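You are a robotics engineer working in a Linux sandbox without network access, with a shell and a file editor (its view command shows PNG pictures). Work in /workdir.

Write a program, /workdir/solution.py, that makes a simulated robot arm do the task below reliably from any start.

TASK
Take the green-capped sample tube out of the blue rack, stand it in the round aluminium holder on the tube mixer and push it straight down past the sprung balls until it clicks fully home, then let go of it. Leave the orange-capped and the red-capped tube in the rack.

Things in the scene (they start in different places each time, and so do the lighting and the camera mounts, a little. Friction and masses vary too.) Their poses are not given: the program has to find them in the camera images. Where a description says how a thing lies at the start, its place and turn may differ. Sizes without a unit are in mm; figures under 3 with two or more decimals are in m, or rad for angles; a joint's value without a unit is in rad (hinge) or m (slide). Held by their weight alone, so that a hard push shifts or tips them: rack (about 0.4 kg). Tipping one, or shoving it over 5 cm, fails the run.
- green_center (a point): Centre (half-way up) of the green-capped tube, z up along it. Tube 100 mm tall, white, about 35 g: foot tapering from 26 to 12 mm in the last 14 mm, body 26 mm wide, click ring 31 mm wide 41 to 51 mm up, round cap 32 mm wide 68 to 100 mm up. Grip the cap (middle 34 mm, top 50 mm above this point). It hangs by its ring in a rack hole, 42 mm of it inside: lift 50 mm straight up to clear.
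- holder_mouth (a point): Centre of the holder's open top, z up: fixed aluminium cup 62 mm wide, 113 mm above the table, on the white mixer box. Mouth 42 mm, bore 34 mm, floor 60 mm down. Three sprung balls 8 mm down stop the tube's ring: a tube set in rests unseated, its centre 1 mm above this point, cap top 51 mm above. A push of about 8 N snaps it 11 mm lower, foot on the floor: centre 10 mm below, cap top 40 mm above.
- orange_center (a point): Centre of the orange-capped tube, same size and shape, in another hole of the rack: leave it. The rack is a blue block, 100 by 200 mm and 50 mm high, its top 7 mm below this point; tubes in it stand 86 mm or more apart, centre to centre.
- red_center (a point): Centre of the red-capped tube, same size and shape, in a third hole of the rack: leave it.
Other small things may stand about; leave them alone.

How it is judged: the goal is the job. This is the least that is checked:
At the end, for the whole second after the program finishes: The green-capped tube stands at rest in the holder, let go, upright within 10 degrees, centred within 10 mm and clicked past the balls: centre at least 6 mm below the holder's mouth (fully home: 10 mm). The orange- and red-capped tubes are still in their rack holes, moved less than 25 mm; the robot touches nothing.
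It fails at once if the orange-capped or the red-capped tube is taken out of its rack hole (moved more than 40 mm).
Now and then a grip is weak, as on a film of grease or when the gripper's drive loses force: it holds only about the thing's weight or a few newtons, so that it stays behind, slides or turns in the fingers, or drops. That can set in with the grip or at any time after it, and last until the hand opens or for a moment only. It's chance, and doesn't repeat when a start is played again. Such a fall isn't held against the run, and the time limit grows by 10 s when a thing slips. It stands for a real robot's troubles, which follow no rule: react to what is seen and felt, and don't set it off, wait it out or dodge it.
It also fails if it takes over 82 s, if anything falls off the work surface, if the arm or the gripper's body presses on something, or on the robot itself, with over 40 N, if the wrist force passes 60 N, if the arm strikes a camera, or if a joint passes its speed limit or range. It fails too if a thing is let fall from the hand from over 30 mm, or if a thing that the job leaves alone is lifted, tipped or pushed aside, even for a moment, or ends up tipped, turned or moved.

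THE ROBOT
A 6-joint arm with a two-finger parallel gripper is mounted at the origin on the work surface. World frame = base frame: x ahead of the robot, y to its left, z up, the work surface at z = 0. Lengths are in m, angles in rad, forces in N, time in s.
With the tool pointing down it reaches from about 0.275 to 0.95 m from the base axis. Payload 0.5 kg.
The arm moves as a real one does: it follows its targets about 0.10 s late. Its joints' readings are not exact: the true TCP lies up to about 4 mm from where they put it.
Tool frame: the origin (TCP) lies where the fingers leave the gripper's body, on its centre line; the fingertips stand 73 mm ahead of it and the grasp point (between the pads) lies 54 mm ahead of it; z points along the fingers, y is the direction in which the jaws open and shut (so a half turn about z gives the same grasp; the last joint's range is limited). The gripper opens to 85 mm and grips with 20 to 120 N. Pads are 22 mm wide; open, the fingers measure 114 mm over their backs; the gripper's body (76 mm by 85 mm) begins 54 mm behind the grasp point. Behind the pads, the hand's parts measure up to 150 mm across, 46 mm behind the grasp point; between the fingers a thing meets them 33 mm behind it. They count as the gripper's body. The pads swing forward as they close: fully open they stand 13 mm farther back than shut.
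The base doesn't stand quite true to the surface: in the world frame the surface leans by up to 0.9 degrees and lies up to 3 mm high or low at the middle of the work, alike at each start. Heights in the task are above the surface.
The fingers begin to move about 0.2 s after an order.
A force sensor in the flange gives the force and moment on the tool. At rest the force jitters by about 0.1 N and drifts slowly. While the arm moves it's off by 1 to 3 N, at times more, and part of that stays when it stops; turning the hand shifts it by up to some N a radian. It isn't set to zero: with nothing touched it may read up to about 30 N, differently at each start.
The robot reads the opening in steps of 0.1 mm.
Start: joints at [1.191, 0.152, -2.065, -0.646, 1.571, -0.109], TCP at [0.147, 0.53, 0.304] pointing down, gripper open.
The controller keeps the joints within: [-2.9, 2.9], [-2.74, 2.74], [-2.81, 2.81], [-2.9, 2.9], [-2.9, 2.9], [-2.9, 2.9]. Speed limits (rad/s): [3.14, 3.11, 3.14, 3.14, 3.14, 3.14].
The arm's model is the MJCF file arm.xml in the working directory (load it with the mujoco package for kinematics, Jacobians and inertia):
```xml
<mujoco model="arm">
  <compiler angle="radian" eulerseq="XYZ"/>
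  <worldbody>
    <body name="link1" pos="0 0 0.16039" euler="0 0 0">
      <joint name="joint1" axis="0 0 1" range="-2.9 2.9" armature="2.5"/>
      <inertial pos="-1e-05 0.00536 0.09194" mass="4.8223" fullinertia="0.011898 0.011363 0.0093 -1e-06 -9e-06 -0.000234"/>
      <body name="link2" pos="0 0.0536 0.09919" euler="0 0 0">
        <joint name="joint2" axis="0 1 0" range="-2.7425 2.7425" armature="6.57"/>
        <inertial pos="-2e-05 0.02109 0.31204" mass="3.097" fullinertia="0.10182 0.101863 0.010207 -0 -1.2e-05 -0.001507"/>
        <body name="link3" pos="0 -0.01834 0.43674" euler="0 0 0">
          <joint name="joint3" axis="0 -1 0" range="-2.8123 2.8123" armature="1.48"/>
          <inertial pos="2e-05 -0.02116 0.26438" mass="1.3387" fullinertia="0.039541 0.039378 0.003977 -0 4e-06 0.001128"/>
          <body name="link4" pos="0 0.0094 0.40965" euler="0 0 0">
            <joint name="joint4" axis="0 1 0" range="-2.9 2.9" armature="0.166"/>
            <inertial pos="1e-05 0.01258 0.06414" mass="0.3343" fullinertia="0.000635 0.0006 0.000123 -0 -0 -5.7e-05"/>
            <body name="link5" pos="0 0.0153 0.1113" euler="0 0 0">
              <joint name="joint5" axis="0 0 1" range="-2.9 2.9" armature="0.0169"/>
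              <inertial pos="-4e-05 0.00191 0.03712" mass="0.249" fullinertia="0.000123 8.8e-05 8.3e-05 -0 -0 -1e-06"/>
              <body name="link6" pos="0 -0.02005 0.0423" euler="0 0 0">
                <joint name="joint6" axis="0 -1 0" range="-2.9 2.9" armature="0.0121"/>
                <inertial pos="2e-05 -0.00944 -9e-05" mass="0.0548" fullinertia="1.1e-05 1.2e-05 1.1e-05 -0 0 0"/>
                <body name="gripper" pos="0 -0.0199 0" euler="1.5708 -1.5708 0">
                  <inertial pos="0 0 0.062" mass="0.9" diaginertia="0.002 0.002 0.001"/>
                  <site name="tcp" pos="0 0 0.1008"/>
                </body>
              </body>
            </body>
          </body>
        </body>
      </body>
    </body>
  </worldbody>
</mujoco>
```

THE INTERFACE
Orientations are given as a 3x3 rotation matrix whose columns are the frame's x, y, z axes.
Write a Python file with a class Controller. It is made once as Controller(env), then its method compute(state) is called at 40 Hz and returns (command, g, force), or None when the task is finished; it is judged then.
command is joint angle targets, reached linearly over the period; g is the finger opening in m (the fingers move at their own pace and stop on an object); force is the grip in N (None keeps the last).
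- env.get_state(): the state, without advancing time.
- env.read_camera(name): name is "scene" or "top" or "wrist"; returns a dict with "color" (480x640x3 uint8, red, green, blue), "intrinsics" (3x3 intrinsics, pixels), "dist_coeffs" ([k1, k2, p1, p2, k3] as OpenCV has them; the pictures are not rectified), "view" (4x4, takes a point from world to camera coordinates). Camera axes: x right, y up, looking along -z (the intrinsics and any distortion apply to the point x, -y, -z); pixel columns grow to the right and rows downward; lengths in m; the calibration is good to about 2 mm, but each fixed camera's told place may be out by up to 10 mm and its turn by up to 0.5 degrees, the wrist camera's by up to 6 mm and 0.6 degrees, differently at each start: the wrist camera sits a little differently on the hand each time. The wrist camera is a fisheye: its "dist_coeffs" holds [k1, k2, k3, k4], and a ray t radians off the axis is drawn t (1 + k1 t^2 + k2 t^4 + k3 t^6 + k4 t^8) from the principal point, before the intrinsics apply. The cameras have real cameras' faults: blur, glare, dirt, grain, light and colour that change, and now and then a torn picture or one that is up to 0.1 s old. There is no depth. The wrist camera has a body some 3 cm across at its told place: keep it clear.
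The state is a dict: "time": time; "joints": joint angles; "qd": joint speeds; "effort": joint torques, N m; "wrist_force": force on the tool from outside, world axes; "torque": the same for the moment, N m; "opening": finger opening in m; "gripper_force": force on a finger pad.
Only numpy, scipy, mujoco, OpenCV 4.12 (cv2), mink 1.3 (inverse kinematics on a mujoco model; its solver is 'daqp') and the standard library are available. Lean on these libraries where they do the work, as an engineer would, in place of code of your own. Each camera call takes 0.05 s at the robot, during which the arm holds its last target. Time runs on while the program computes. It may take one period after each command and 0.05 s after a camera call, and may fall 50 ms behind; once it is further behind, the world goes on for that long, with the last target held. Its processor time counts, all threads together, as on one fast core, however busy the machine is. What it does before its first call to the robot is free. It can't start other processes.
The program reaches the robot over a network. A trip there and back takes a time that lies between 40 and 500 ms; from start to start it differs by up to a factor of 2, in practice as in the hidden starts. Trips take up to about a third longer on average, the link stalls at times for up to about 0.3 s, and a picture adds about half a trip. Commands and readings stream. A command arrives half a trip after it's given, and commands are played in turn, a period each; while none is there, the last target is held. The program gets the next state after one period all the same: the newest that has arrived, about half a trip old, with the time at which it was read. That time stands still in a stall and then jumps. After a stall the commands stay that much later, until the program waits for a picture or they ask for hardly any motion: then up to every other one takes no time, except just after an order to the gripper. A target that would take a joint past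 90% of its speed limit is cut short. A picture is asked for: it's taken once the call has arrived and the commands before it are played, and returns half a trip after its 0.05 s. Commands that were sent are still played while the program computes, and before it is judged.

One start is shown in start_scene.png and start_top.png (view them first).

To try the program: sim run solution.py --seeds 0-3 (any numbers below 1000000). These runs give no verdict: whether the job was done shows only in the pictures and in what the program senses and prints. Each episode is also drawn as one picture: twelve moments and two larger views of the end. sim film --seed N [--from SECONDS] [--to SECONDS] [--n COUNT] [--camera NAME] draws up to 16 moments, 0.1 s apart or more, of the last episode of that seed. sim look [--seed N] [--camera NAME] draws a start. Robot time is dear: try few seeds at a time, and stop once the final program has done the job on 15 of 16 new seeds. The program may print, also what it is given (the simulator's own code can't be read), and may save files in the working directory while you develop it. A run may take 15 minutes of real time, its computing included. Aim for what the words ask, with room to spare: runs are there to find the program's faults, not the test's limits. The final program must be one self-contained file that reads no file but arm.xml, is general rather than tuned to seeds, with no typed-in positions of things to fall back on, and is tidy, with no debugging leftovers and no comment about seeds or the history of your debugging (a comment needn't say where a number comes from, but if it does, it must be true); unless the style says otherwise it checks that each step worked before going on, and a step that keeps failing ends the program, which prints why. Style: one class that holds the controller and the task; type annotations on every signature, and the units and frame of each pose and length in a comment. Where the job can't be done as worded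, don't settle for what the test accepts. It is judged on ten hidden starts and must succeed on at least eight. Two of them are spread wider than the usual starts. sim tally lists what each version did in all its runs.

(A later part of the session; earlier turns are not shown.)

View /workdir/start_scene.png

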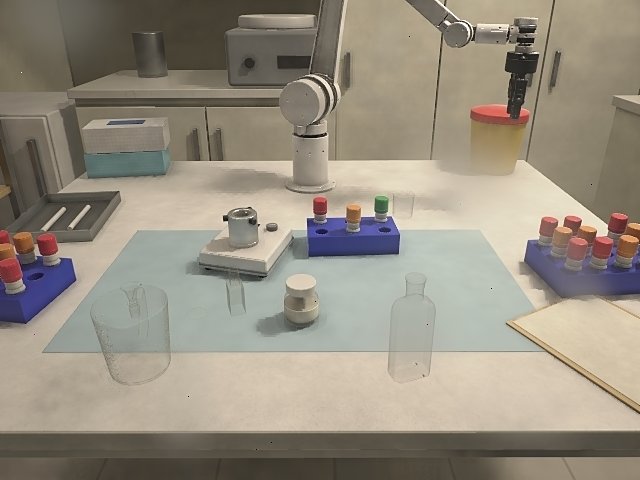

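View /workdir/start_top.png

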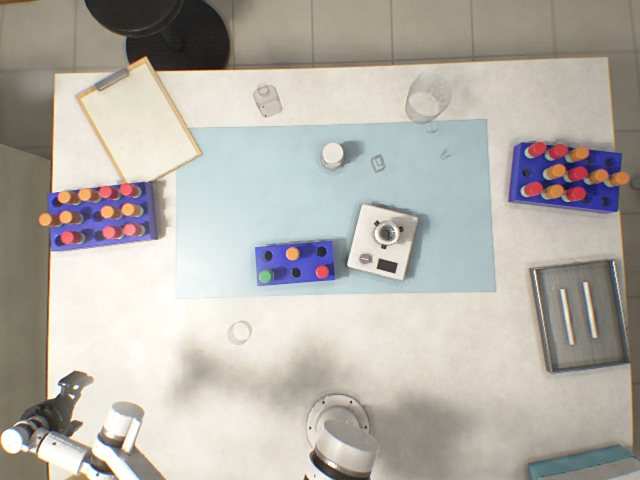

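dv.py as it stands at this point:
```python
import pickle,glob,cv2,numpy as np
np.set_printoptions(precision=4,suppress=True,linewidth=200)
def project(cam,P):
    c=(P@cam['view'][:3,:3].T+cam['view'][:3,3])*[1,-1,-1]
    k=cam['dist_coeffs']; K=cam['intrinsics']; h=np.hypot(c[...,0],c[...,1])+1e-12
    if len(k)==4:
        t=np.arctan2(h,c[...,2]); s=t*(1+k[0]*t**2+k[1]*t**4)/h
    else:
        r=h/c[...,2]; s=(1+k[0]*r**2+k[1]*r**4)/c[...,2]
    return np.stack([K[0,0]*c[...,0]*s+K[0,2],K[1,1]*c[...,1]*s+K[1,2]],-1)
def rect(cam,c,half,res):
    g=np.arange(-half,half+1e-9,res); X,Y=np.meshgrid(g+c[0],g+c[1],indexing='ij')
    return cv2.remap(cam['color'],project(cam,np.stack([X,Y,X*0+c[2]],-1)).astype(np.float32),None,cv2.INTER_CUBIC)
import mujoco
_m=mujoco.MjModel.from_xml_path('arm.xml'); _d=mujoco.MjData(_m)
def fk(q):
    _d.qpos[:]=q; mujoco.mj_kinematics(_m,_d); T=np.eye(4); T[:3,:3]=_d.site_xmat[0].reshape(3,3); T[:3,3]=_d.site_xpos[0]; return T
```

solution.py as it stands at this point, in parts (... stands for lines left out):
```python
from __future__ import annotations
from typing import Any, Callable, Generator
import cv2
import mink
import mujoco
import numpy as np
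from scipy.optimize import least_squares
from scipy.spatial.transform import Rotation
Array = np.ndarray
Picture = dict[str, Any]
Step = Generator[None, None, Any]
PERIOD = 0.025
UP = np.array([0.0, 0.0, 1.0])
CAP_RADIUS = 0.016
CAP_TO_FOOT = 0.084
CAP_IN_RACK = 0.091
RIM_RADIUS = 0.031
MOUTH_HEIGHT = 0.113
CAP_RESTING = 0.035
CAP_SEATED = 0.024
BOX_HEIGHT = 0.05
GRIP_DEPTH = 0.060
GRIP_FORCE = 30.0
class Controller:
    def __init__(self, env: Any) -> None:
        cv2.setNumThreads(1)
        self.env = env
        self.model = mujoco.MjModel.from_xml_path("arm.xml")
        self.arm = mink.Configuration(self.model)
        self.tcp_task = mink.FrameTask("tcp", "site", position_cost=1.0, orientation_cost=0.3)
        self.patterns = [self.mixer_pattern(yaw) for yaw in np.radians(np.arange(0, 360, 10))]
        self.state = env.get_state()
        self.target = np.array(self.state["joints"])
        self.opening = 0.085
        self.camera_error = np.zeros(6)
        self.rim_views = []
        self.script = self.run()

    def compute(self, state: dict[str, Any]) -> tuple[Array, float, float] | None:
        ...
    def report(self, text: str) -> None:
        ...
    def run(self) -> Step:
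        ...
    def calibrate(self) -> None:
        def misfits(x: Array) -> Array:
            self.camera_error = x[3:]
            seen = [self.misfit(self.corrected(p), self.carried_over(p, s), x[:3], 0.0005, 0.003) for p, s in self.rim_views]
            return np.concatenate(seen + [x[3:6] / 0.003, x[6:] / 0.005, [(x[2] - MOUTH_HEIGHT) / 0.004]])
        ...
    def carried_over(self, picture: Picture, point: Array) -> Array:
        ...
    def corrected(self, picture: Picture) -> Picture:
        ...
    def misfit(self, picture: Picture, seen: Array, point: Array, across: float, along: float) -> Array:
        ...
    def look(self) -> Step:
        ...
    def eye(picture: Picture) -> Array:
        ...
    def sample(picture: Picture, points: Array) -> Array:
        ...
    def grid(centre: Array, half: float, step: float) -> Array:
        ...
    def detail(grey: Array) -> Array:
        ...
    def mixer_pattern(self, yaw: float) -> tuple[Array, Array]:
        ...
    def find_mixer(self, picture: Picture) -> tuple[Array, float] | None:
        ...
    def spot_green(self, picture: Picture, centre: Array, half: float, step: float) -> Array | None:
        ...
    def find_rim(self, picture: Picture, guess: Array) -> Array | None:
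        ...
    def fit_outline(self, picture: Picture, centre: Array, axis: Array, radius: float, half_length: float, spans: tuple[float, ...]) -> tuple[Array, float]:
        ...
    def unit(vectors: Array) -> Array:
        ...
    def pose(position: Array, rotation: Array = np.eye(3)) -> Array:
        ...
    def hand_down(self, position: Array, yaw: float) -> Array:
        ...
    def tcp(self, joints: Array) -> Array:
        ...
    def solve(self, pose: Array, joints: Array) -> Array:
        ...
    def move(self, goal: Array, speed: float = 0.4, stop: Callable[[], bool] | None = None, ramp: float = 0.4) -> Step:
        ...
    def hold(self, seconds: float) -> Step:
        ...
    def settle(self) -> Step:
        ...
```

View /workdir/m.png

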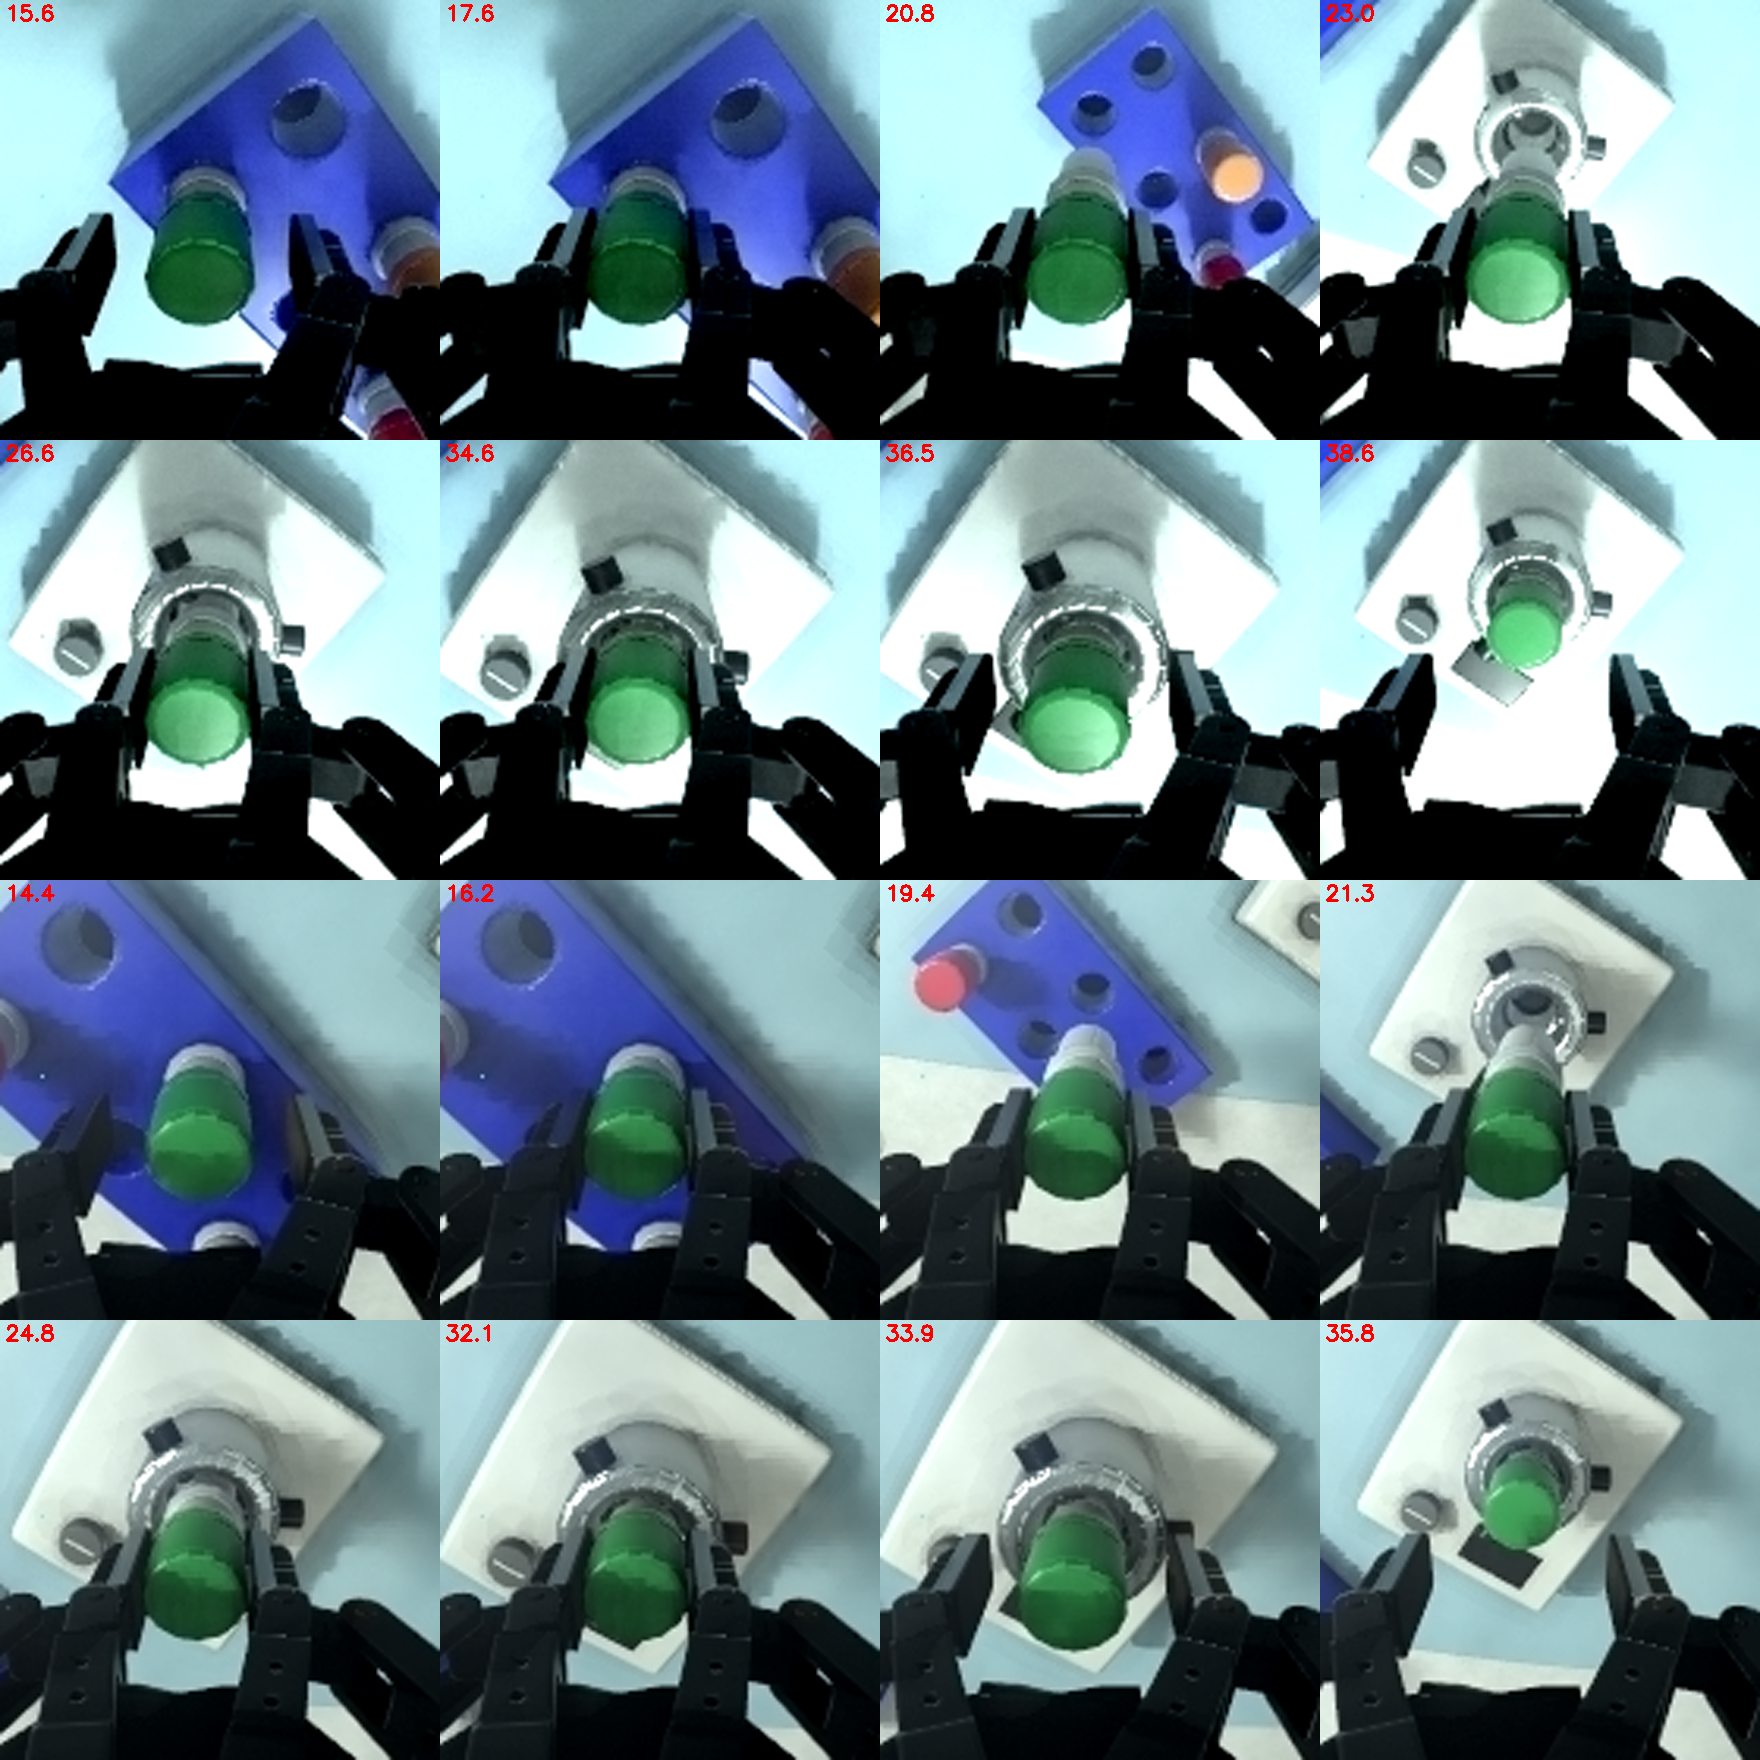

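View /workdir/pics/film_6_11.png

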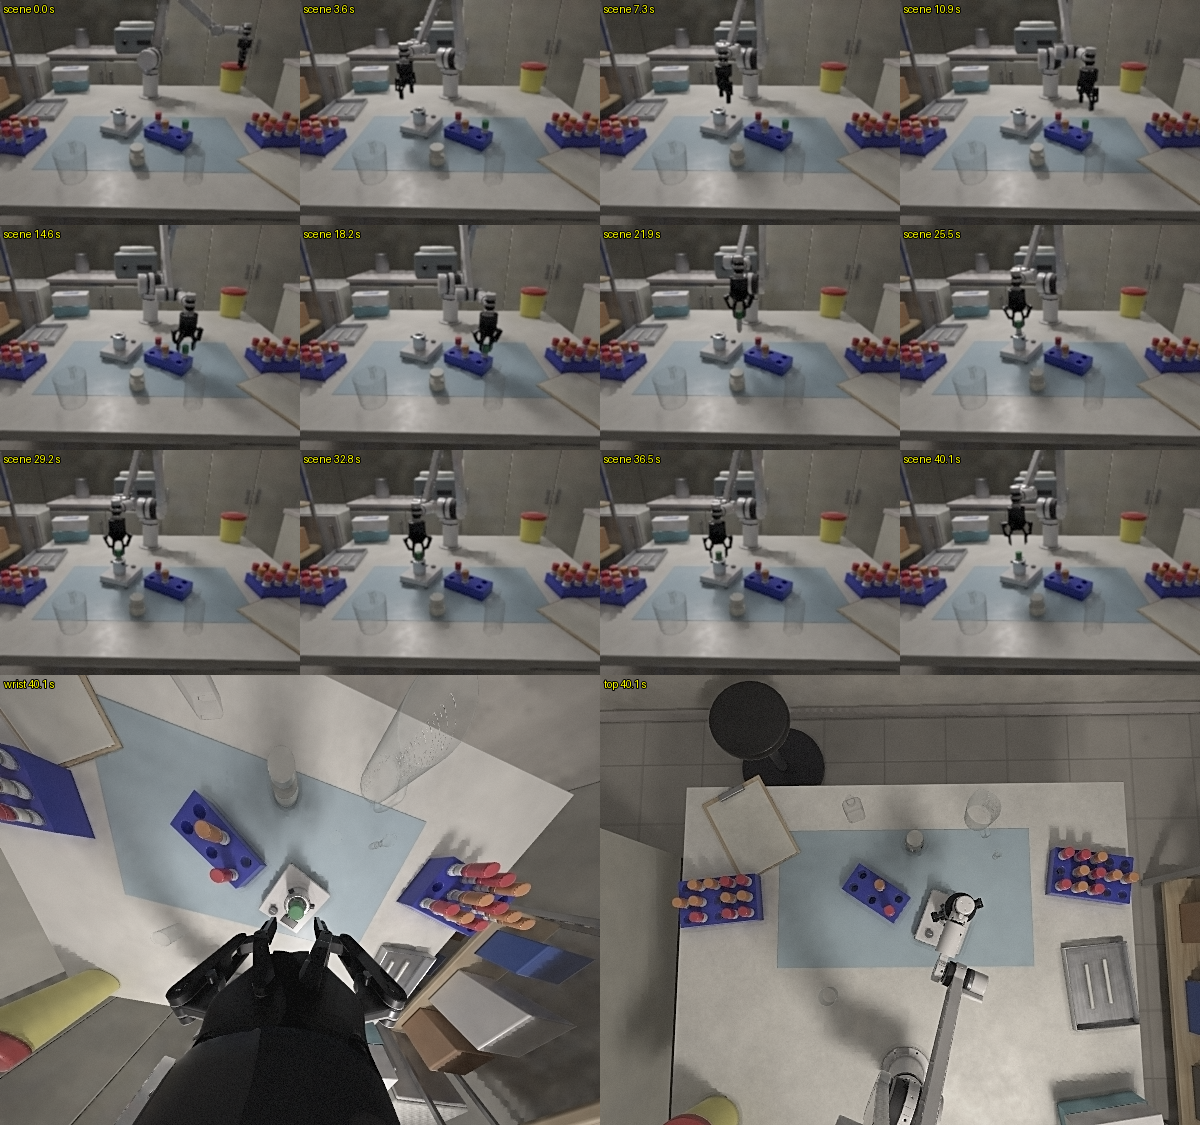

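```bash
cd /workdir; cat > solution.py <<'E'
"""Move the green-capped tube from the rack into the mixer's holder and click it home.

The top camera finds things roughly. The wrist camera measures them, after views of the
holder from several sides have shown how it really sits on the hand. Contact moves are made
by feel. A tube that slips is found again and taken from wherever it has come to rest.

Units are m, rad, N and s. Points, directions and 4x4 poses are in the world frame unless a
comment says otherwise. "Cap" as a point is the centre of the green cap, and a tube's "axis"
is the unit vector from its foot to its cap.
"""
from __future__ import annotations

from itertools import product
from typing import Any, Callable, Generator

import cv2
import mink
import mujoco
import numpy as np
from scipy.optimize import least_squares
from scipy.spatial.transform import Rotation

Array = np.ndarray
Picture = dict[str, Any]
Sighting = tuple[Picture, Array]  # a picture and the world point (m) measured in it
Step = Generator[None, None, Any]  # yields once per control period

PERIOD = 0.025  # s
UP = np.array([0.0, 0.0, 1.0])
WORK_CENTRE = np.array([0.55, 0.0, 0.0])  # m, world: middle of the area that is searched

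# The things, m.
CAP_RADIUS = 0.016
CAP_TO_FOOT = 0.084
RIM_RADIUS = 0.031  # outside of the holder
CAP_IN_RACK = 0.091  # above the table
MOUTH_HEIGHT = 0.113  # above the table
BOX_HEIGHT = 0.050  # rack and mixer box, above the table
CAP_RESTING = 0.035  # above the mouth, ring on the balls
CAP_SEATED = 0.024  # above the mouth, foot on the floor

# The hand, m in the tool frame.
FINGERTIP = 0.073  # along z
PAD_HALF_WIDTH = 0.011  # along x
GRIP_DEPTH = 0.060  # along z, to the cap of a tube gripped from above
OPENING = 0.054  # between the pads, when open
HAND_SPHERES = np.array(  # x, y, z, radius: fingers, linkage, body and camera
    [[0, side * y, z, r] for side in (-1, 1) for y, z, r in
     ((0.033, 0.063, 0.009), (0.036, 0.042, 0.013), (0.045, 0.015, 0.024), (0.040, -0.010, 0.026))]
    + [[0, 0, -0.030, 0.045], [0, 0, -0.075, 0.045], [0.074, 0.008, -0.072, 0.030]])
WRIST_RADIUS = 0.050  # m, around each wrist joint

GRIP_FORCE = 25.0  # N
TOUCH_FORCE = 8.0  # N, taken as contact
HOME_FORCE = 17.0  # N, well over the click's force: only the holder's floor gives it
ATTEMPTS = 5


class Controller:
    """Runs the task as a generator, which sets the arm's and the fingers' targets."""

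    def __init__(self, env: Any) -> None:
        cv2.setNumThreads(1)
        self.env = env
        self.model = mujoco.MjModel.from_xml_path("arm.xml")
        self.arm = mink.Configuration(self.model)
        self.tcp_task = mink.FrameTask("tcp", "site", position_cost=1.0, orientation_cost=0.3)
        self.mixer_patterns = [self.mixer_pattern(yaw) for yaw in np.radians(range(0, 360, 10))]
        self.state = env.get_state()
        self.start_joints = np.array(self.state["joints"])  # rad
        self.target = self.start_joints.copy()  # rad
        self.opening = OPENING  # m
        self.camera_error = np.zeros(6)  # wrist camera's frame: shift (m), rotation vector (rad)
        self.mouth = np.full(3, np.nan)  # m, world: centre of the holder's mouth
        self.mixer_yaw = np.nan  # rad, world: from the holder towards the mixer's controls
        self.obstacles = np.empty((0, 3))  # m, world: tops of columns that stand on the table
        self.script = self.run()

    def compute(self, state: dict[str, Any]) -> tuple[Array, float, float] | None:
        self.state = state
        try:
            next(self.script)
        except StopIteration:
            return None
        except RuntimeError as reason:
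            self.report(f"giving up: {reason}")
            return None
        return self.target, self.opening, GRIP_FORCE

    def report(self, text: str) -> None:
        print(f"[{self.state['time']:4.1f} s] {text}")

    # ---------------------------------------------------------------- the task

    def run(self) -> Step:
        guess = yield from self.survey()
        yield from self.measure_holder()
        for attempt in range(ATTEMPTS):
            if attempt:
                guess = yield from self.search()
            in_holder = np.linalg.norm((guess - self.mouth)[:2]) < CAP_RADIUS
            if not in_holder:
                cap, axis = yield from self.measure_tube(guess, disturbed=attempt > 0)
                in_holder = yield from self.transfer(cap, axis)
            if in_holder and (yield from self.seat()):
                self.report("done: the tube is home and let go")
                return
        raise RuntimeError(f"the tube is not home after {ATTEMPTS} attempts")

    def survey(self) -> Step:
        """Find the mixer and the cap roughly. Returns the cap (m, world)."""
        mixer = cap = None
        for camera in ("top", "top", "wrist"):
            if camera == "wrist":
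                yield from self.travel(self.hand_down(WORK_CENTRE + [-0.15, 0, 0.36]))
                yield from self.hold(0.5)
            picture = self.env.read_camera(camera)
            mixer = mixer or self.find_mixer(picture)
            if cap is None:
                cap = self.spot_green(picture, WORK_CENTRE + CAP_IN_RACK * UP, 0.48)
            if mixer and cap is not None:
                self.mouth, self.mixer_yaw = mixer
                return cap
        raise RuntimeError("the green cap is not seen" if mixer else "the mixer is not seen")

    def measure_holder(self) -> Step:
        """View the holder from several sides, until three views agree on it and on the camera."""
        sightings: list[Sighting] = []
        # The hand's turn (rad), and how far it stands back (m) to bring the camera overhead.
        for turn, back in ((1.5, 0.065), (0, 0), (-1.5, 0.065), (-0.7, 0.03), (0.7, 0.07), (1.5, 0.03), (-1.5, 0.04)):
            yield from self.travel(self.hand_down(self.mouth + 0.115 * UP, turn) @ self.pose([-back, 0, 0]))
            picture = yield from self.look()
            rim = self.find_rim(picture)
            if rim is None:
                continue
            sightings.append((picture, rim))
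            self.mouth[:2] = rim[:2]
            if len(sightings) == 3:
                misfits = self.calibrate(sightings)
                if misfits.max() < 3.5:
                    self.report(f"holder at {(1000 * self.mouth).round(1)} mm")
                    return
                del sightings[misfits.argmax()]
        raise RuntimeError("the views of the holder do not agree")

    def search(self) -> Step:
        """Look for a tube that has left the hand. Returns its cap, roughly (m, world)."""
        here = self.tcp(self.target)
        yield from self.move(self.pose(max(0.28 - here[2, 3], 0) * UP) @ here, 0.2)
        lookouts = (np.r_[here[:2, 3], 0.30], WORK_CENTRE + [-0.2, 0.15, 0.36], WORK_CENTRE + [-0.2, -0.15, 0.36])
        for lookout in lookouts:  # m, world: places of the TCP
            yield from self.travel(self.hand_down(lookout))
            picture = yield from self.look()
            resting = self.mouth + CAP_RESTING * UP
            if self.spot_green(picture, resting, 0.008) is not None:
                return resting
            cap = self.spot_green(picture, WORK_CENTRE + BOX_HEIGHT * UP, 0.48)
            if cap is not None:
                return cap
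        raise RuntimeError("the tube is not seen anywhere")

    def measure_tube(self, guess: Array, disturbed: bool) -> Step:
        """Triangulate the tube near `guess` (m, world). Returns its cap (m, world) and axis."""
        cap, sightings = guess, []
        table = self.mouth[2] - MOUTH_HEIGHT  # m, world z
        for turn in (-1.5, 0, 1.5, 0.3, -1.2, 0):
            yield from self.travel(self.hand_down(np.r_[cap[:2], table + 0.215], turn))
            picture = yield from self.look()
            spot = self.spot_green(picture, cap, 0.12)
            if spot is None:
                continue
            cap = spot
            sightings = [*sightings[-1:], (picture, self.fit_cap(picture, spot, UP))]
            if len(sightings) < 2:
                continue
            axis = UP
            cap, _ = self.triangulate(sightings, spot, np.eye(3) / 0.1)
            if disturbed and abs(cap[2] - table - CAP_IN_RACK) > 0.012:
                axis = self.find_axis([picture for picture, _ in sightings], cap)
            # A tube that hangs in the rack or lies on the table is at a known height.
            height = table + (CAP_IN_RACK if axis is UP else CAP_RADIUS)
            known = axis is UP or abs(cap[2] - height) < 0.012
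            sightings = [(picture, self.fit_cap(picture, cap, axis)) for picture, _ in sightings]
            cap, misfit = self.triangulate(sightings, np.r_[cap[:2], height], np.diag([0, 0, known / 0.003]))
            if misfit < 3.5:
                if axis is not UP:
                    self.map_obstacles(picture)
                self.report(f"cap at {(1000 * cap).round(1)} mm, axis {axis.round(2)}")
                return cap, axis
        raise RuntimeError("the views of the tube do not agree")

    def transfer(self, cap: Array, axis: Array) -> Step:
        """Take the tube at `cap` (m, world) into the holder. Returns whether it got there."""
        upright = axis is UP
        if upright:
            grasp = self.hand_down(cap + GRIP_DEPTH * UP)
            attitude = self.hand_down(self.mouth)[:3, :3]
        else:
            grasp, attitude = self.plan_fallen_pick(cap, axis)
        held = grasp[:3, :3].T @ (cap - grasp[:3, 3])  # m, tool frame: the cap
        yield from self.approach(grasp, upright)
        if not (yield from self.grip()):
            return False

        yield from self.move(self.pose(0.05 * UP) @ grasp, 0.06, self.dropped)
        rise = self.mouth[2] + 0.03 + CAP_TO_FOOT - cap[2]  # m: the foot clears the holder
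        yield from self.move(self.pose(rise * UP) @ grasp, 0.15, self.dropped)
        seen = yield from self.check_in_hand(held, grasp[:3, :3].T @ axis)
        if seen is None:
            return False
        if np.linalg.norm(seen - held) > 0.005:
            self.report("the tube is sliding: setting it down to grip it again")
            yield from self.move(self.pose(0.075 * UP) @ grasp, 0.15)
            yield from self.feed(self.pose(grasp[:3, :3] @ (held - seen)) @ grasp, 0.008, TOUCH_FORCE)
            yield from self.release()
            return False

        yield from self.travel(self.over_holder(attitude, held, 0.03), 0.6, self.dropped)
        held = yield from self.check_in_hand(held, attitude.T @ UP)
        if held is None:
            return False
        return (yield from self.insert(attitude, held))

    def approach(self, grasp: Array, upright: bool) -> Step:
        """Bring the open hand to the TCP pose `grasp` (world), by feel if it is near the table."""
        if upright:
            yield from self.travel(self.pose(0.06 * UP) @ grasp)
            yield from self.move(grasp, 0.08)
        else:
            yield from self.travel(self.pose(0.16 * UP) @ grasp)
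            yield from self.move(self.pose(0.03 * UP) @ grasp, 0.12)
            yield from self.settle()
            if (yield from self.feed(grasp, 0.006, TOUCH_FORCE)):
                yield from self.move(self.pose(0.003 * UP) @ self.tcp(self.target), 0.02)
        yield from self.settle()

    def check_in_hand(self, held: Array, axis: Array) -> Step:
        """Where the cap is now, or None if it is lost. All in the tool frame (m)."""
        for _ in range(2):
            if self.dropped():
                break
            picture = yield from self.look()
            hand = self.tcp(self.target)
            cap = self.measure_along(picture, hand[:3, :3] @ held + hand[:3, 3], hand[:3, :3] @ axis)
            if cap is not None and not self.dropped():
                return hand[:3, :3].T @ (cap - hand[:3, 3])
        self.report("the tube has slipped out of the hand")
        yield from self.release()
        return None

    def insert(self, attitude: Array, held: Array) -> Step:
        """Lower the tube into the holder, its cap at `held` (m, tool frame). Returns if it is in."""
        swing = np.cross(attitude[:, 1], UP)  # where the foot goes if the tube turns between the pads
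        for offset in (0.0, 0.012, -0.012):  # m
            aside = self.pose(offset * swing)
            yield from self.move(aside @ self.over_holder(attitude, held, 0.006), 0.06, self.dropped)
            if not (yield from self.feed(aside @ self.over_holder(attitude, held, -0.018), 0.006, TOUCH_FORCE)):
                yield from self.feed(self.over_holder(attitude, held, -0.043), 0.008, TOUCH_FORCE)
                break
            self.report("the foot has met the rim")
            yield from self.move(aside @ self.over_holder(attitude, held, 0.010), 0.06)
            yield from self.settle()
        else:
            raise RuntimeError("the tube does not enter the holder")
        if self.dropped():
            self.report("the tube has slipped out of the hand")
            yield from self.release()
            return False
        if attitude[2, 2] > -0.99:  # a slanting hand lets go, to push from above
            yield from self.release()
            yield from self.move(self.tcp(self.target) @ self.pose([0, 0, -0.05]), 0.1)
            yield from self.move(self.pose(0.08 * UP) @ self.tcp(self.target), 0.2)
        return True

    def seat(self) -> Step:
        """Push the tube home, let go and draw back. Returns whether it was felt and seen to be home."""
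        resting = self.hand_down(self.mouth + (CAP_RESTING + GRIP_DEPTH) * UP)
        above = self.pose(0.07 * UP) @ resting
        if self.opening:
            yield from self.travel(above)
            yield from self.move(resting, 0.08)
            yield from self.settle()
        for _ in range(3):
            if self.opening and not (yield from self.grip()):
                break
            deepest = self.hand_down(self.mouth + (FINGERTIP + 0.004) * UP)
            felt = yield from self.feed(deepest, 0.004, HOME_FORCE)
            yield from self.release()
            yield from self.move(resting, 0.06)
            picture = yield from self.look()
            cap = self.measure_along(picture, self.mouth + CAP_SEATED * UP, UP)
            if cap is None:
                break
            proud = cap[2] - self.mouth[2] - CAP_SEATED  # m
            self.report(f"pushed: floor {'felt' if felt else 'not felt'}, cap {1000 * proud:+.1f} mm from home")
            if felt and proud < 0.005:
                yield from self.move(above, 0.08)
                yield from self.settle()
                return True
        return False

    def over_holder(self, attitude: Array, held: Array, height: float) -> Array:
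        """TCP pose (world) with the foot `height` (m) over the mouth, for a cap at `held` (m, tool)."""
        return self.pose(self.mouth + (height + CAP_TO_FOOT) * UP - attitude @ held, attitude)

    # ---------------------------------------------------------------- a fallen tube

    def plan_fallen_pick(self, cap: Array, axis: Array) -> tuple[Array, Array]:
        """The TCP pose that takes a fallen tube's cap, and the hand's rotation that stands it up.

        The more the hand slants towards the foot to take it, the less it slants at the holder.
        """
        jaws = self.unit(np.cross(UP, axis))
        options = []
        for slant, side, aside in product(np.radians([45, 30, 15, 0]), (1, -1), (0, 0.007, -0.007)):
            fingers = Rotation.from_rotvec(slant * jaws).apply(-UP)
            if fingers @ axis > -0.15:  # the hand would have to lie level at the holder
                continue
            rotation = np.column_stack([np.cross(side * jaws, fingers), side * jaws, fingers])
            # m, along the fingers: their lowest corner stays 5 mm over what the cap lies on
            depth = FINGERTIP - (CAP_RADIUS - 0.005 - PAD_HALF_WIDTH * np.sin(slant)) / np.cos(slant)
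            grasp = self.pose(cap + aside * jaws - depth * fingers, rotation)
            room = self.clearance(grasp)
            options.append((min(room, 0.006) + 0.002 * slant - 0.1 * abs(aside), room, grasp))
        for _, room, grasp in sorted(options, key=lambda option: -option[0]):
            if room < -0.003:
                break
            held = grasp[:3, :3].T @ (cap - grasp[:3, 3])  # m, tool frame
            stand_up = Rotation.align_vectors(UP, axis)[0]
            attitudes = [(Rotation.from_rotvec(yaw * UP) * stand_up).as_matrix() @ grasp[:3, :3]
                         for yaw in np.radians(range(0, 360, 30))]
            ends = [self.over_holder(attitude, held, -0.043) for attitude in attitudes]
            rooms = np.array([self.clearance(end) for end in ends])
            if rooms.max() > 0.005:
                start = self.reach(grasp)
                cost = [abs(self.reach(end) - start).max() if fits else np.inf
                        for end, fits in zip(ends, rooms > min(0.012, rooms.max() - 1e-6))]
                return grasp, attitudes[int(np.argmin(cost))]
        raise RuntimeError("the tube has fallen where the hand has no room to take it")

    def map_obstacles(self, picture: Picture) -> None:
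        """Model the mixer, the blue racks and the tubes in them as columns on the table."""
        table = self.mouth[2] - MOUTH_HEIGHT  # m, world z
        around = self.grid(self.mouth, 0.13, 0.005)
        local = (around - self.mouth) @ [1, 1j, 0] * np.exp(-1j * self.mixer_yaw)
        columns = [around[abs(local) < 0.04], around[self.on_lid(local)] - (MOUTH_HEIGHT - BOX_HEIGHT) * UP]
        for height, hue in ((BOX_HEIGHT, 2), (CAP_IN_RACK + CAP_RADIUS, 0)):  # blue, then red or orange
            points = self.grid(np.r_[self.eye(picture)[:2], table + height], 0.25, 0.005)
            colours = self.sample(picture, points)
            vivid = np.uint8(colours[..., hue] > 1.35 * colours[..., 1] + 15)
            columns.append(points[cv2.morphologyEx(vivid, cv2.MORPH_OPEN, np.ones((2, 2))) > 0])
        self.obstacles = np.concatenate(columns)

    def clearance(self, pose: Array) -> float:
        """Least gap (m) from hand and wrist to table and obstacles, at the TCP pose `pose` (world)."""
        if self.reach(pose) is None:
            return -np.inf
        wrist = [self.arm.data.body(name).xpos for name in ("link4", "link5", "link6")]
        centres = np.vstack([HAND_SPHERES[:, :3] @ pose[:3, :3].T + pose[:3, 3], wrist])
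        radii = np.r_[HAND_SPHERES[:, 3], [WRIST_RADIUS] * 3]
        gaps = centres[:, None] - self.obstacles
        gaps[..., 2] = gaps[..., 2].clip(0)
        nearest = np.minimum(np.linalg.norm(gaps, axis=2).min(1), centres[:, 2] - self.mouth[2] + MOUTH_HEIGHT)
        return float((nearest - radii).min())

    def find_axis(self, pictures: list[Picture], cap: Array) -> Array:
        """The axis along which the edges of a white body run from `cap` (m, world) in all pictures."""
        along = np.linspace(0.022, 0.068, 12)  # m, from the cap
        radius = np.where(abs(along - 0.038) < 0.005, 0.0155, 0.013)  # m: ring and body
        best = np.zeros(2)  # rad: azimuth and elevation
        for step, azimuths, elevations in ((np.radians(6), 30, 8), (np.radians(1.5), 5, 5)):
            angles = best + step * np.array(list(product(range(-azimuths, azimuths + 1), range(-elevations, elevations + 1))))
            axes = Rotation.from_euler("yz", angles[:, ::-1] * [-1, 1]).apply([1, 0, 0])
            line = cap - along[:, None] * axes[:, None]
            score = -0.3 * abs(angles[:, 1])
            for picture, side in product(pictures, (-1, 1)):
                outward = side * self.unit(np.cross(axes[:, None], line - self.eye(picture)))
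                inside, outside = (self.sample(picture, line + (radius + gap)[:, None] * outward) for gap in (-0.0025, 0.0025))
                contrast = np.linalg.norm(inside - outside, axis=2)
                pale = (inside.min(2) + 1) / (inside.max(2) + 1)
                score += (pale**3 * contrast / (contrast + 25)).mean(1)
            best = angles[score.argmax()]
        return axes[score.argmax()]

    # ---------------------------------------------------------------- estimation

    def calibrate(self, sightings: list[Sighting]) -> Array:
        """Fit the mouth and the wrist camera's error. Returns each view's misfit in sigmas."""
        def misfits(x: Array) -> Array:
            mouth, error = x[:3], x[3:]
            views = []
            for picture, rim in sightings:
                told = np.linalg.inv(picture["view"]) @ self.corrected(picture, error)["view"] @ np.r_[mouth, 1]
                views.append(self.misfit((picture, rim), told[:3], 0.0005, 0.003))
            return np.concatenate([*views, error[:3] / 0.003, error[3:] / 0.005, [(mouth[2] - MOUTH_HEIGHT) / 0.004]])

        fit = least_squares(misfits, np.r_[self.mouth, np.zeros(6)])
        views = np.linalg.norm(fit.fun[:4 * len(sightings)].reshape(-1, 4), axis=1)
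        self.mouth = fit.x[:3]
        self.fitted_error = fit.x[3:]
        if views.max() < 3.5:
            self.camera_error = fit.x[3:]
        return views

    def triangulate(self, sightings: list[Sighting], prior: Array, weight: Array) -> tuple[Array, float]:
        """The cap (m, world) that suits the sightings and a prior, and the worst misfit in sigmas.

        `weight` (3x3, 1/m) turns an offset from the point `prior` into sigmas.
        """
        def misfits(cap: Array) -> Array:
            return np.concatenate([self.misfit(seen, cap, 0.001, 0.03) for seen in sightings] + [weight @ (cap - prior)])

        fit = least_squares(misfits, prior)
        return fit.x, float(abs(fit.fun).max())

    def measure_along(self, picture: Picture, expected: Array, axis: Array) -> Array | None:
        """The cap (m, world), which may have slid along `axis` from `expected`; None if not there."""
        spot = self.spot_green(picture, expected, 0.02)
        if spot is None:
            return None
        weight = (np.eye(3) - 0.95 * np.outer(axis, axis)) / 0.001
        cap, misfit = self.triangulate([(picture, self.fit_cap(picture, spot, axis))], expected, weight)
        return cap if misfit < 4 else None

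    def misfit(self, sighting: Sighting, point: Array, across: float, along: float) -> Array:
        """Offset of `point` (m, world) from a sighting, in sigmas (m) across and along its ray."""
        picture, seen = sighting
        ray = self.unit(seen - self.eye(picture))
        depth = (point - seen) @ ray
        return np.r_[(point - seen - depth * ray) / across, depth / along]

    # ---------------------------------------------------------------- vision

    def look(self) -> Step:
        """Let the arm come to rest. Returns a wrist picture with the corrected camera pose."""
        yield from self.hold(0.5)
        picture = self.env.read_camera("wrist")
        self.state = self.env.get_state()
        return self.corrected(picture, self.camera_error)

    def corrected(self, picture: Picture, error: Array) -> Picture:
        """The picture with its camera moved by `error` (m and rad, in the camera's frame)."""
        shift = self.pose(error[:3], Rotation.from_rotvec(error[3:]).as_matrix())
        return {**picture, "view": np.linalg.inv(shift) @ picture["view"]}

    @staticmethod
    def eye(picture: Picture) -> Array:
        """The camera's place (m, world)."""
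        return np.linalg.inv(picture["view"])[:3, 3]

    @staticmethod
    def sample(picture: Picture, points: Array) -> Array:
        """The colours at a 2-D array of points (m, world)."""
        view = picture["view"]
        local = (points @ view[:3, :3].T + view[:3, 3]) * [1, -1, -1]
        lens = np.asarray(picture["dist_coeffs"], float)
        project = cv2.fisheye.projectPoints if len(lens) == 4 else cv2.projectPoints
        pixels = project(local.reshape(1, -1, 3), np.zeros(3), np.zeros(3), picture["intrinsics"], lens)[0]
        pixels = np.float32(pixels.reshape(*points.shape[:2], 2))
        return np.float32(cv2.remap(picture["color"], pixels, None, cv2.INTER_CUBIC, borderMode=cv2.BORDER_REPLICATE))

    @staticmethod
    def grid(centre: Array, half: float, step: float) -> Array:
        """A level square of points about `centre`, `half` to each side and `step` apart (m)."""
        ticks = np.arange(-round(half / step), round(half / step) + 1) * step
        x, y = np.meshgrid(ticks, ticks, indexing="ij")
        return centre + np.dstack([x, y, np.zeros_like(x)])

    @staticmethod
    def detail(grey: Array) -> Array:
        return grey - cv2.GaussianBlur(grey, None, 6)

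    @staticmethod
    def on_lid(local: Array) -> Array:
        """Whether points x + iy (m, from the holder, x towards the controls) are on the mixer box."""
        return (abs(local.real - 0.020) < 0.080) & (abs(local.imag) < 0.070)

    def mixer_pattern(self, yaw: float) -> tuple[Array, Array]:
        """How the holder and the box, turned by `yaw` (rad), look from above, at 3 mm a pixel."""
        local = self.grid(np.zeros(3), 0.121, 0.001) @ [1, 1j, 0] * np.exp(-1j * yaw)  # m, as in on_lid
        r = abs(local)
        plungers = (r > RIM_RADIUS) & (r < 0.043) & (np.cos(3 * np.angle(local)) > 0.88)
        holder = 0.5 * ((r > 0.020) & (r < RIM_RADIUS)) - 0.7 * (r < 0.017) - 1.2 * plungers
        display = (abs(local.real - 0.076) < 0.014) & (abs(local.imag - 0.024) < 0.025)
        knob = abs(local - (0.076 - 0.035j)) < 0.014
        box = 0.3 * self.on_lid(local) - 1.0 * display - 0.6 * knob
        holder, box = (self.detail(cv2.resize(np.float32(layer), (81, 81), interpolation=cv2.INTER_AREA))
                       for layer in (holder, box))
        return holder[24:-24, 24:-24], box

    def find_mixer(self, picture: Picture) -> tuple[Array, float] | None:
        """The holder's mouth (m, world) and the mixer's yaw (rad), roughly; None if not seen."""
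        points = self.grid(WORK_CENTRE, 0.57, 0.003)[40:-40]
        upper, lower = (self.detail(self.sample(picture, points + z * UP).mean(2)) for z in (MOUTH_HEIGHT, BOX_HEIGHT))
        holders = [cv2.matchTemplate(upper[24:-24, 24:-24], holder, cv2.TM_CCOEFF_NORMED)
                   for holder, _ in self.mixer_patterns[:12]]  # the holder repeats every 120 degrees
        scores = np.array([holders[k % 12] + cv2.matchTemplate(lower, box, cv2.TM_CCOEFF_NORMED)
                           for k, (_, box) in enumerate(self.mixer_patterns)]) / 2
        if scores.max() < 0.43:
            return None
        k, i, j = np.unravel_index(scores.argmax(), scores.shape)
        return points[i + 40, j + 40] + MOUTH_HEIGHT * UP, np.radians(10.0 * k)

    def spot_green(self, picture: Picture, centre: Array, half: float) -> Array | None:
        """The greenest point (m, world) of the level square about `centre`; None if none is green."""
        step = 0.003 if half > 0.15 else 0.0015  # m
        points = self.grid(centre, half, step)
        red, green, blue = cv2.split(self.sample(picture, points))
        score = cv2.GaussianBlur((green - np.maximum(red, blue)) / (green + 25), None, 0.007 / step)
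        return points[np.unravel_index(score.argmax(), score.shape)] if score.max() > 0.1 else None

    def find_rim(self, picture: Picture) -> Array | None:
        """The centre of the holder's rim (m, world) in a close picture; None if it is not clear."""
        points = self.grid(self.mouth, 0.085, 0.001)
        slope = np.dstack(np.gradient(cv2.GaussianBlur(self.sample(picture, points).mean(2), None, 0.8)))
        slope /= np.sqrt((slope**2).sum(2, keepdims=True) + 100)
        offsets = self.grid(np.zeros(3), 0.038, 0.001)[..., :2]
        r = np.linalg.norm(offsets, axis=2, keepdims=True) + 1e-9
        matches = []
        for scale in np.arange(0.9, 1.11, 0.025):  # both edges of the rim get brighter outwards
            edges = (np.exp(-0.5 * ((r - RIM_RADIUS * scale) / 0.0008) ** 2)
                     + 0.7 * np.exp(-0.5 * ((r - 0.021 * scale) / 0.0012) ** 2))
            scores = cv2.matchTemplate(slope, np.float32(edges / edges.sum() * offsets / r), cv2.TM_CCORR)
            _, score, _, (j, i) = cv2.minMaxLoc(scores)
            matches.append((score, scale, i + 38, j + 38))
        score, scale, i, j = max(matches)
        eye = self.eye(picture)
        centre = eye + (points[i, j] - eye) / scale
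        for span in (0.003, 0.002):
            centre, share = self.fit_outline(picture, centre, UP, RIM_RADIUS, 0.0, span, self.rim_edge)
        return centre if score > 0.22 and share > 0.4 else None

    def fit_cap(self, picture: Picture, cap: Array, axis: Array) -> Array:
        """Refine `cap` (m, world) from its outline; its distance from the camera stays rough."""
        for span in (0.008, 0.004, 0.003):
            cap, _ = self.fit_outline(picture, cap, axis, CAP_RADIUS, 0.015, span, self.cap_edge)
        return cap

    @staticmethod
    def rim_edge(colours: Array) -> Array:
        """Edge strength along outward scan lines: from the rim's dark border to the white box."""
        return np.gradient(colours[..., 1], axis=1)

    @staticmethod
    def cap_edge(colours: Array) -> Array:
        """Edge strength along outward scan lines: green ends, placed by the sharper brightness."""
        red, green, _ = cv2.split(colours)
        hue = cv2.GaussianBlur((green - red) / (green + red + 60), (0, 1), 3.0)
        return -100 * np.gradient(hue, axis=1) * (abs(np.gradient(green, axis=1)) + 1)

    def fit_outline(self, picture: Picture, centre: Array, axis: Array, radius: float, half_length: float,
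                    span: float, edge_strength: Callable[[Array], Array]) -> tuple[Array, float]:
        """Move a cylinder (m, world) onto the edges within `span` (m) of its outline.

        Returns its centre and the share of its outline that then lies on an edge.
        """
        sight = centre - self.eye(picture)
        ray = self.unit(sight)
        angles = np.linspace(0, 2 * np.pi, 72, endpoint=False)
        normals = outward = Rotation.from_rotvec(np.outer(angles, ray)).apply(self.unit(np.cross(ray, [1, 0, 0])))
        for _ in range(3):  # planes through the camera that touch the cylinder
            lean = normals @ axis
            outline = np.outer(np.sign(lean) * half_length, axis) + radius * self.unit(normals - np.outer(lean, axis))
            normals = self.unit(outward - np.outer((outline * outward).sum(1) / ((sight + outline) @ ray), ray))
        steps = np.arange(-span, span, 0.0002)
        colours = self.sample(picture, (centre + outline)[:, None] + steps[:, None] * normals[:, None])
        strength = edge_strength(cv2.GaussianBlur(colours, (0, 1), 2.0))
        best = strength.argmax(1)
        clear = (strength.max(1) > 0.6) & (best > 1) & (best < len(steps) - 2)
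        fit = least_squares(lambda shift: np.r_[normals[clear] @ shift - steps[best[clear]], shift / 30] / 0.0005,
                            np.zeros(3), loss="cauchy", x_scale=0.001)
        return centre + fit.x, (abs(fit.fun[:-3]) < 1.5).sum() / len(angles)

    # ---------------------------------------------------------------- kinematics

    @staticmethod
    def unit(vectors: Array) -> Array:
        return vectors / np.linalg.norm(vectors, axis=-1, keepdims=True)

    @staticmethod
    def pose(position: Array | list[float], rotation: Array | None = None) -> Array:
        """A 4x4 pose from a position (m) and a rotation matrix."""
        pose = np.eye(4)
        pose[:3, 3] = position
        if rotation is not None:
            pose[:3, :3] = rotation
        return pose

    def hand_down(self, position: Array, turn: float = 0.0) -> Array:
        """TCP pose (world) pointing down; the camera is on the side away from the base, plus `turn`."""
        yaw = np.arctan2(position[1], position[0]) + turn
        return self.pose(position, Rotation.from_euler("xz", [np.pi, yaw]).as_matrix())

    def tcp(self, joints: Array) -> Array:
        """The TCP's pose (world) at `joints` (rad)."""
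        self.arm.update(joints)
        return self.arm.get_transform_frame_to_world("tcp", "site").as_matrix()

    def solve(self, pose: Array, joints: Array, rounds: int = 2) -> Array:
        """Joints (rad) near `joints` for the TCP pose `pose` (world)."""
        self.arm.update(joints)
        self.tcp_task.set_target(mink.SE3.from_matrix(pose))
        for _ in range(rounds):
            step = mink.solve_ik(self.arm, [self.tcp_task], 1.0, "daqp", 1e-8, limits=[])
            self.arm.integrate_inplace(step / max(1.0, abs(step).max() / 0.4), 1.0)
            if abs(step).max() < 1e-4:
                break
        return self.arm.q

    def reach(self, pose: Array) -> Array | None:
        """Joints (rad) for the TCP pose `pose` (world) in the start's posture; None if there are none."""
        seed = self.start_joints.copy()
        seed[0] = np.arctan2(pose[1, 3], pose[0, 3])
        offset = self.tcp(seed)[:3, :3].T @ pose[:3, :3]
        twist = np.arctan2(offset[1, 0] - offset[0, 1], offset[0, 0] + offset[1, 1])
        seed[5] += twist
        joints = self.solve(pose, seed, 15)
        joints[5] = (joints[5] + np.pi) % (2 * np.pi) - np.pi
        in_range = (abs(joints) < self.model.jnt_range[:, 1] - 0.1).all() and np.sin(joints[4]) > 0.25
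        return joints if abs(self.tcp(joints) - pose).max() < 1e-3 and in_range else None

    # ---------------------------------------------------------------- motion

    @staticmethod
    def progress(cruise: float, ramp: float) -> Array:
        """The share of a move done after each period, for times (s) at full speed and to reach it."""
        rate = np.convolve(np.ones(int(cruise / PERIOD) + 1), np.hanning(int(ramp / PERIOD) + 2))
        return np.cumsum(rate) / rate.sum()

    def travel(self, goal: Array, pace: float = 1.0, stop: Callable[[], bool] = bool) -> Step:
        """Move through free space to the TCP pose `goal` (world), evenly in the joints."""
        start, end = self.target, self.reach(goal)
        if end is None:
            raise RuntimeError(f"the arm cannot reach {goal[:3, 3].round(3)} m")
        cruise = (abs(end - start) / [0.8, 0.7, 0.9, 1.3, 1.3, 2.0]).max()  # s, from speeds in rad/s
        for share in self.progress(cruise / pace, 0.4 / pace):
            if stop():
                return
            self.target = start + share * (end - start)
            yield

    def move(self, goal: Array, speed: float, stop: Callable[[], bool] = bool) -> Step:
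        """Move straight to the TCP pose `goal` (world) at `speed` (m/s)."""
        start = self.tcp(self.target)[:3, 3]
        for share in self.progress(np.linalg.norm(goal[:3, 3] - start) / speed, 0.3):
            if stop():
                return
            self.target = self.solve(self.pose(start + share * (goal[:3, 3] - start), goal[:3, :3]), self.target)
            yield

    def feed(self, goal: Array, lead: float, limit: float) -> Step:
        """Move straight to the TCP pose `goal` (world). Returns whether a force of `limit` (N) stopped it.

        The target is never more than `lead` (m) ahead of the measured TCP. The arm yields like
        a spring, so this bounds the force however late the readings are.
        """
        start = self.tcp(self.target)[:3, 3]
        length = np.linalg.norm(goal[:3, 3] - start)
        direction = (goal[:3, 3] - start) / length
        zero = np.array(self.state["wrist_force"])
        sent, moving = 0.0, self.state["time"]
        while self.state["time"] - moving < 1.5 and not self.dropped():
            done = (self.tcp(self.state["joints"])[:3, 3] - start) @ direction
            blocked = (zero - self.state["wrist_force"]) @ direction > limit
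            advance = min(length - sent, 0.2 * max(done + lead - sent, 0), 0.03 * PERIOD)
            sent = done if blocked else sent + advance
            self.target = self.solve(self.pose(start + sent * direction, goal[:3, :3]), self.target)
            yield
            if blocked or done > length - 0.002:
                return blocked
            if advance > 2e-5:
                moving = self.state["time"]
        return not self.dropped()

    def hold(self, seconds: float, until: Callable[[], bool] = bool) -> Step:
        """Keep the targets for at most `seconds`. Returns whether `until` came true."""
        for _ in range(round(seconds / PERIOD)):
            if until():
                return True
            yield
        return False

    def settle(self) -> Step:
        """Wait until the TCP is within 1 mm of its target."""
        goal = self.tcp(self.target)[:3, 3]
        yield from self.hold(2.0, lambda: np.linalg.norm(self.tcp(self.state["joints"])[:3, 3] - goal) < 0.001)

    def grip(self) -> Step:
        """Close the fingers. Returns whether they hold the cap firmly, and opens them if not."""
        for _ in range(2):
            self.opening = 0.0
            yield from self.hold(2.2, lambda: self.dropped() or self.state["gripper_force"] > 0.7 * GRIP_FORCE)
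            width, force = self.state["opening"], self.state["gripper_force"]
            if abs(width - 2 * CAP_RADIUS) < 0.007 and force > 0.7 * GRIP_FORCE:
                return True
            self.report(f"poor grip: {1000 * width:.1f} mm, {force:.1f} N")
            yield from self.release()
        return False

    def release(self) -> Step:
        self.opening = OPENING
        if not (yield from self.hold(3.0, lambda: self.state["opening"] > OPENING - 0.004)):
            raise RuntimeError("the fingers do not open")

    def dropped(self) -> bool:
        """Whether the fingers have closed on nothing."""
        return self.state["opening"] < 0.022
E
cat > off.py <<'E'
from dv import *
import solution as S, time
class E:
    def get_state(s): return {'joints':np.array([1.191, 0.152, -2.065, -0.646, 1.571, -0.109]),'time':0}
def make(): return S.Controller(E())
E
python - <<'E'
from off import *
c=make()
for f in ['d/r_1799220253.pkl','d/r_1799220412.pkl']:
    p,l,v=pickle.load(open(f,'rb')); c.mouth=v['mouth'].copy(); c.camera_error=v['camera_error']
    t=time.time(); print(c.find_mixer(p[0]),c.spot_green(p[0],S.WORK_CENTRE+[0,0,.09],0.48),time.time()-t)
    s=[(q,c.find_rim(q)) for q in p[1:4]]; print(c.calibrate(s),c.mouth,c.camera_error)
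    for q in p[6:]:
        P=c.corrected(q,c.camera_error); T=fk(q['state']['joints']); e=T[:3,3]-[0,0,0.06]
        t=time.time(); a=c.measure_along(P,e,S.UP); t=time.time()-t; b=c.measure_along(P,c.mouth+[0,0,0.024],S.UP)
        print(round(q['state']['time'],1), None if a is None else (a-e)*1000, None if b is None else (b-c.mouth-[0,0,0.024])*1000,t)
for pos in ([.5,0,.2],[.35,.3,.15],[.7,-.3,.3],[.3,0,.2]):
  for turn in (-2.5,-1.5,0,1.5):
    t=time.time(); print(c.reach(c.hand_down(np.array(pos),turn)),round(time.time()-t,4))
E
```

```text
(array([ 0.484, -0.138,  0.113]), np.float64(2.792526803190927)) [0.58  0.162 0.09 ] 0.23910832405090332
[0.7342 0.8317 0.5318] [ 0.4978 -0.1383  0.1101] [-0.0022  0.0037  0.0028  0.0021  0.0003  0.0032]
15.6 [-0.2229  0.337  28.6501] None 0.011745929718017578
17.6 [-0.1826  0.1542 28.6893] None 0.01884293556213379
20.8 [-0.1948  0.2244 29.2797] None 0.01248621940612793
23.0 [-0.1151  0.4765  3.1856] None 0.008702754974365234
26.6 [-0.1223  0.4979  3.6144] [-0.1968  0.5077 21.141 ] 0.00803685188293457
34.6 [-0.0647  0.7828 -4.9625] [ 0.0156  0.4993 -9.6668] 0.012451648712158203
36.5 [-0.1964  0.8295  8.3511] [ 0.0085  0.4776 -7.1273] 0.012166976928710938
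38.6 [  0.3696   0.402  -46.5748] [-0.1342  0.4165  2.1837] 0.012293100357055664
(array([ 0.55 , -0.156,  0.113]), np.float64(2.6179938779914944)) [0.427 0.051 0.09 ] 0.22696375846862793
[1.0838 1.4325 0.9938] [ 0.5431 -0.158   0.1106] [-0.0013  0.0033  0.0024  0.0015 -0.0004  0.0039]
14.4 [-0.0079 -0.0876  8.2408] None 0.01366567611694336
16.2 [-0.025   0.4589  0.8911] None 0.010135889053344727
19.4 [-0.026   0.5004  1.2195] None 0.008602619171142578
21.3 [-0.0252  0.5739  1.3157] [-0.1621  0.9988 30.2786] 0.008961915969848633
24.8 [-0.0283  0.569   1.5711] [-0.1018  0.5314 19.3752] 0.007794380187988281
32.1 [-0.0321  0.5145  1.8555] [-0.0105  0.3229 -0.5072] 0.009489059448242188
33.9 [-0.1343 -0.2226 30.8687] [-0.1293 -0.1197 26.344 ] 0.011424064636230469
35.8 [  0.2982   0.3619 -39.1464] [-0.2419  0.4412 16.8235] 0.011843442916870117
[-0.1202  0.2657 -2.2853 -0.9802  1.5708  2.3798] 0.0011
[-0.1202  0.2657 -2.2853 -0.9802  1.5708  1.3798] 0.0004
[-0.1202  0.2657 -2.2853 -0.9802  1.5708 -0.1202] 0.0003
[-0.1202  0.2657 -2.2853 -0.9802  1.5708 -1.6202] 0.0003
[ 0.5782  0.348  -2.4068 -1.184   1.5708  2.3696] 0.0003
[ 0.5782  0.348  -2.4068 -1.184   1.5708  1.3696] 0.0003
[ 0.5782  0.348  -2.4068 -1.184   1.5708 -0.1304] 0.0003
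[ 0.5782  0.348  -2.4068 -1.184   1.5708 -1.6304] 0.0003
[-0.4837  0.5807 -1.4559 -0.4658  1.5708  2.4212] 0.0003
[-0.4837  0.5807 -1.4559 -0.4658  1.5708  1.4212] 0.0003
[-0.4837  0.5807 -1.4559 -0.4658  1.5708 -0.0788] 0.0003
[-0.4837  0.5807 -1.4559 -0.4658  1.5708 -1.5788] 0.0003
None 0.0003
None 0.0003
None 0.0003
None 0.0003
```

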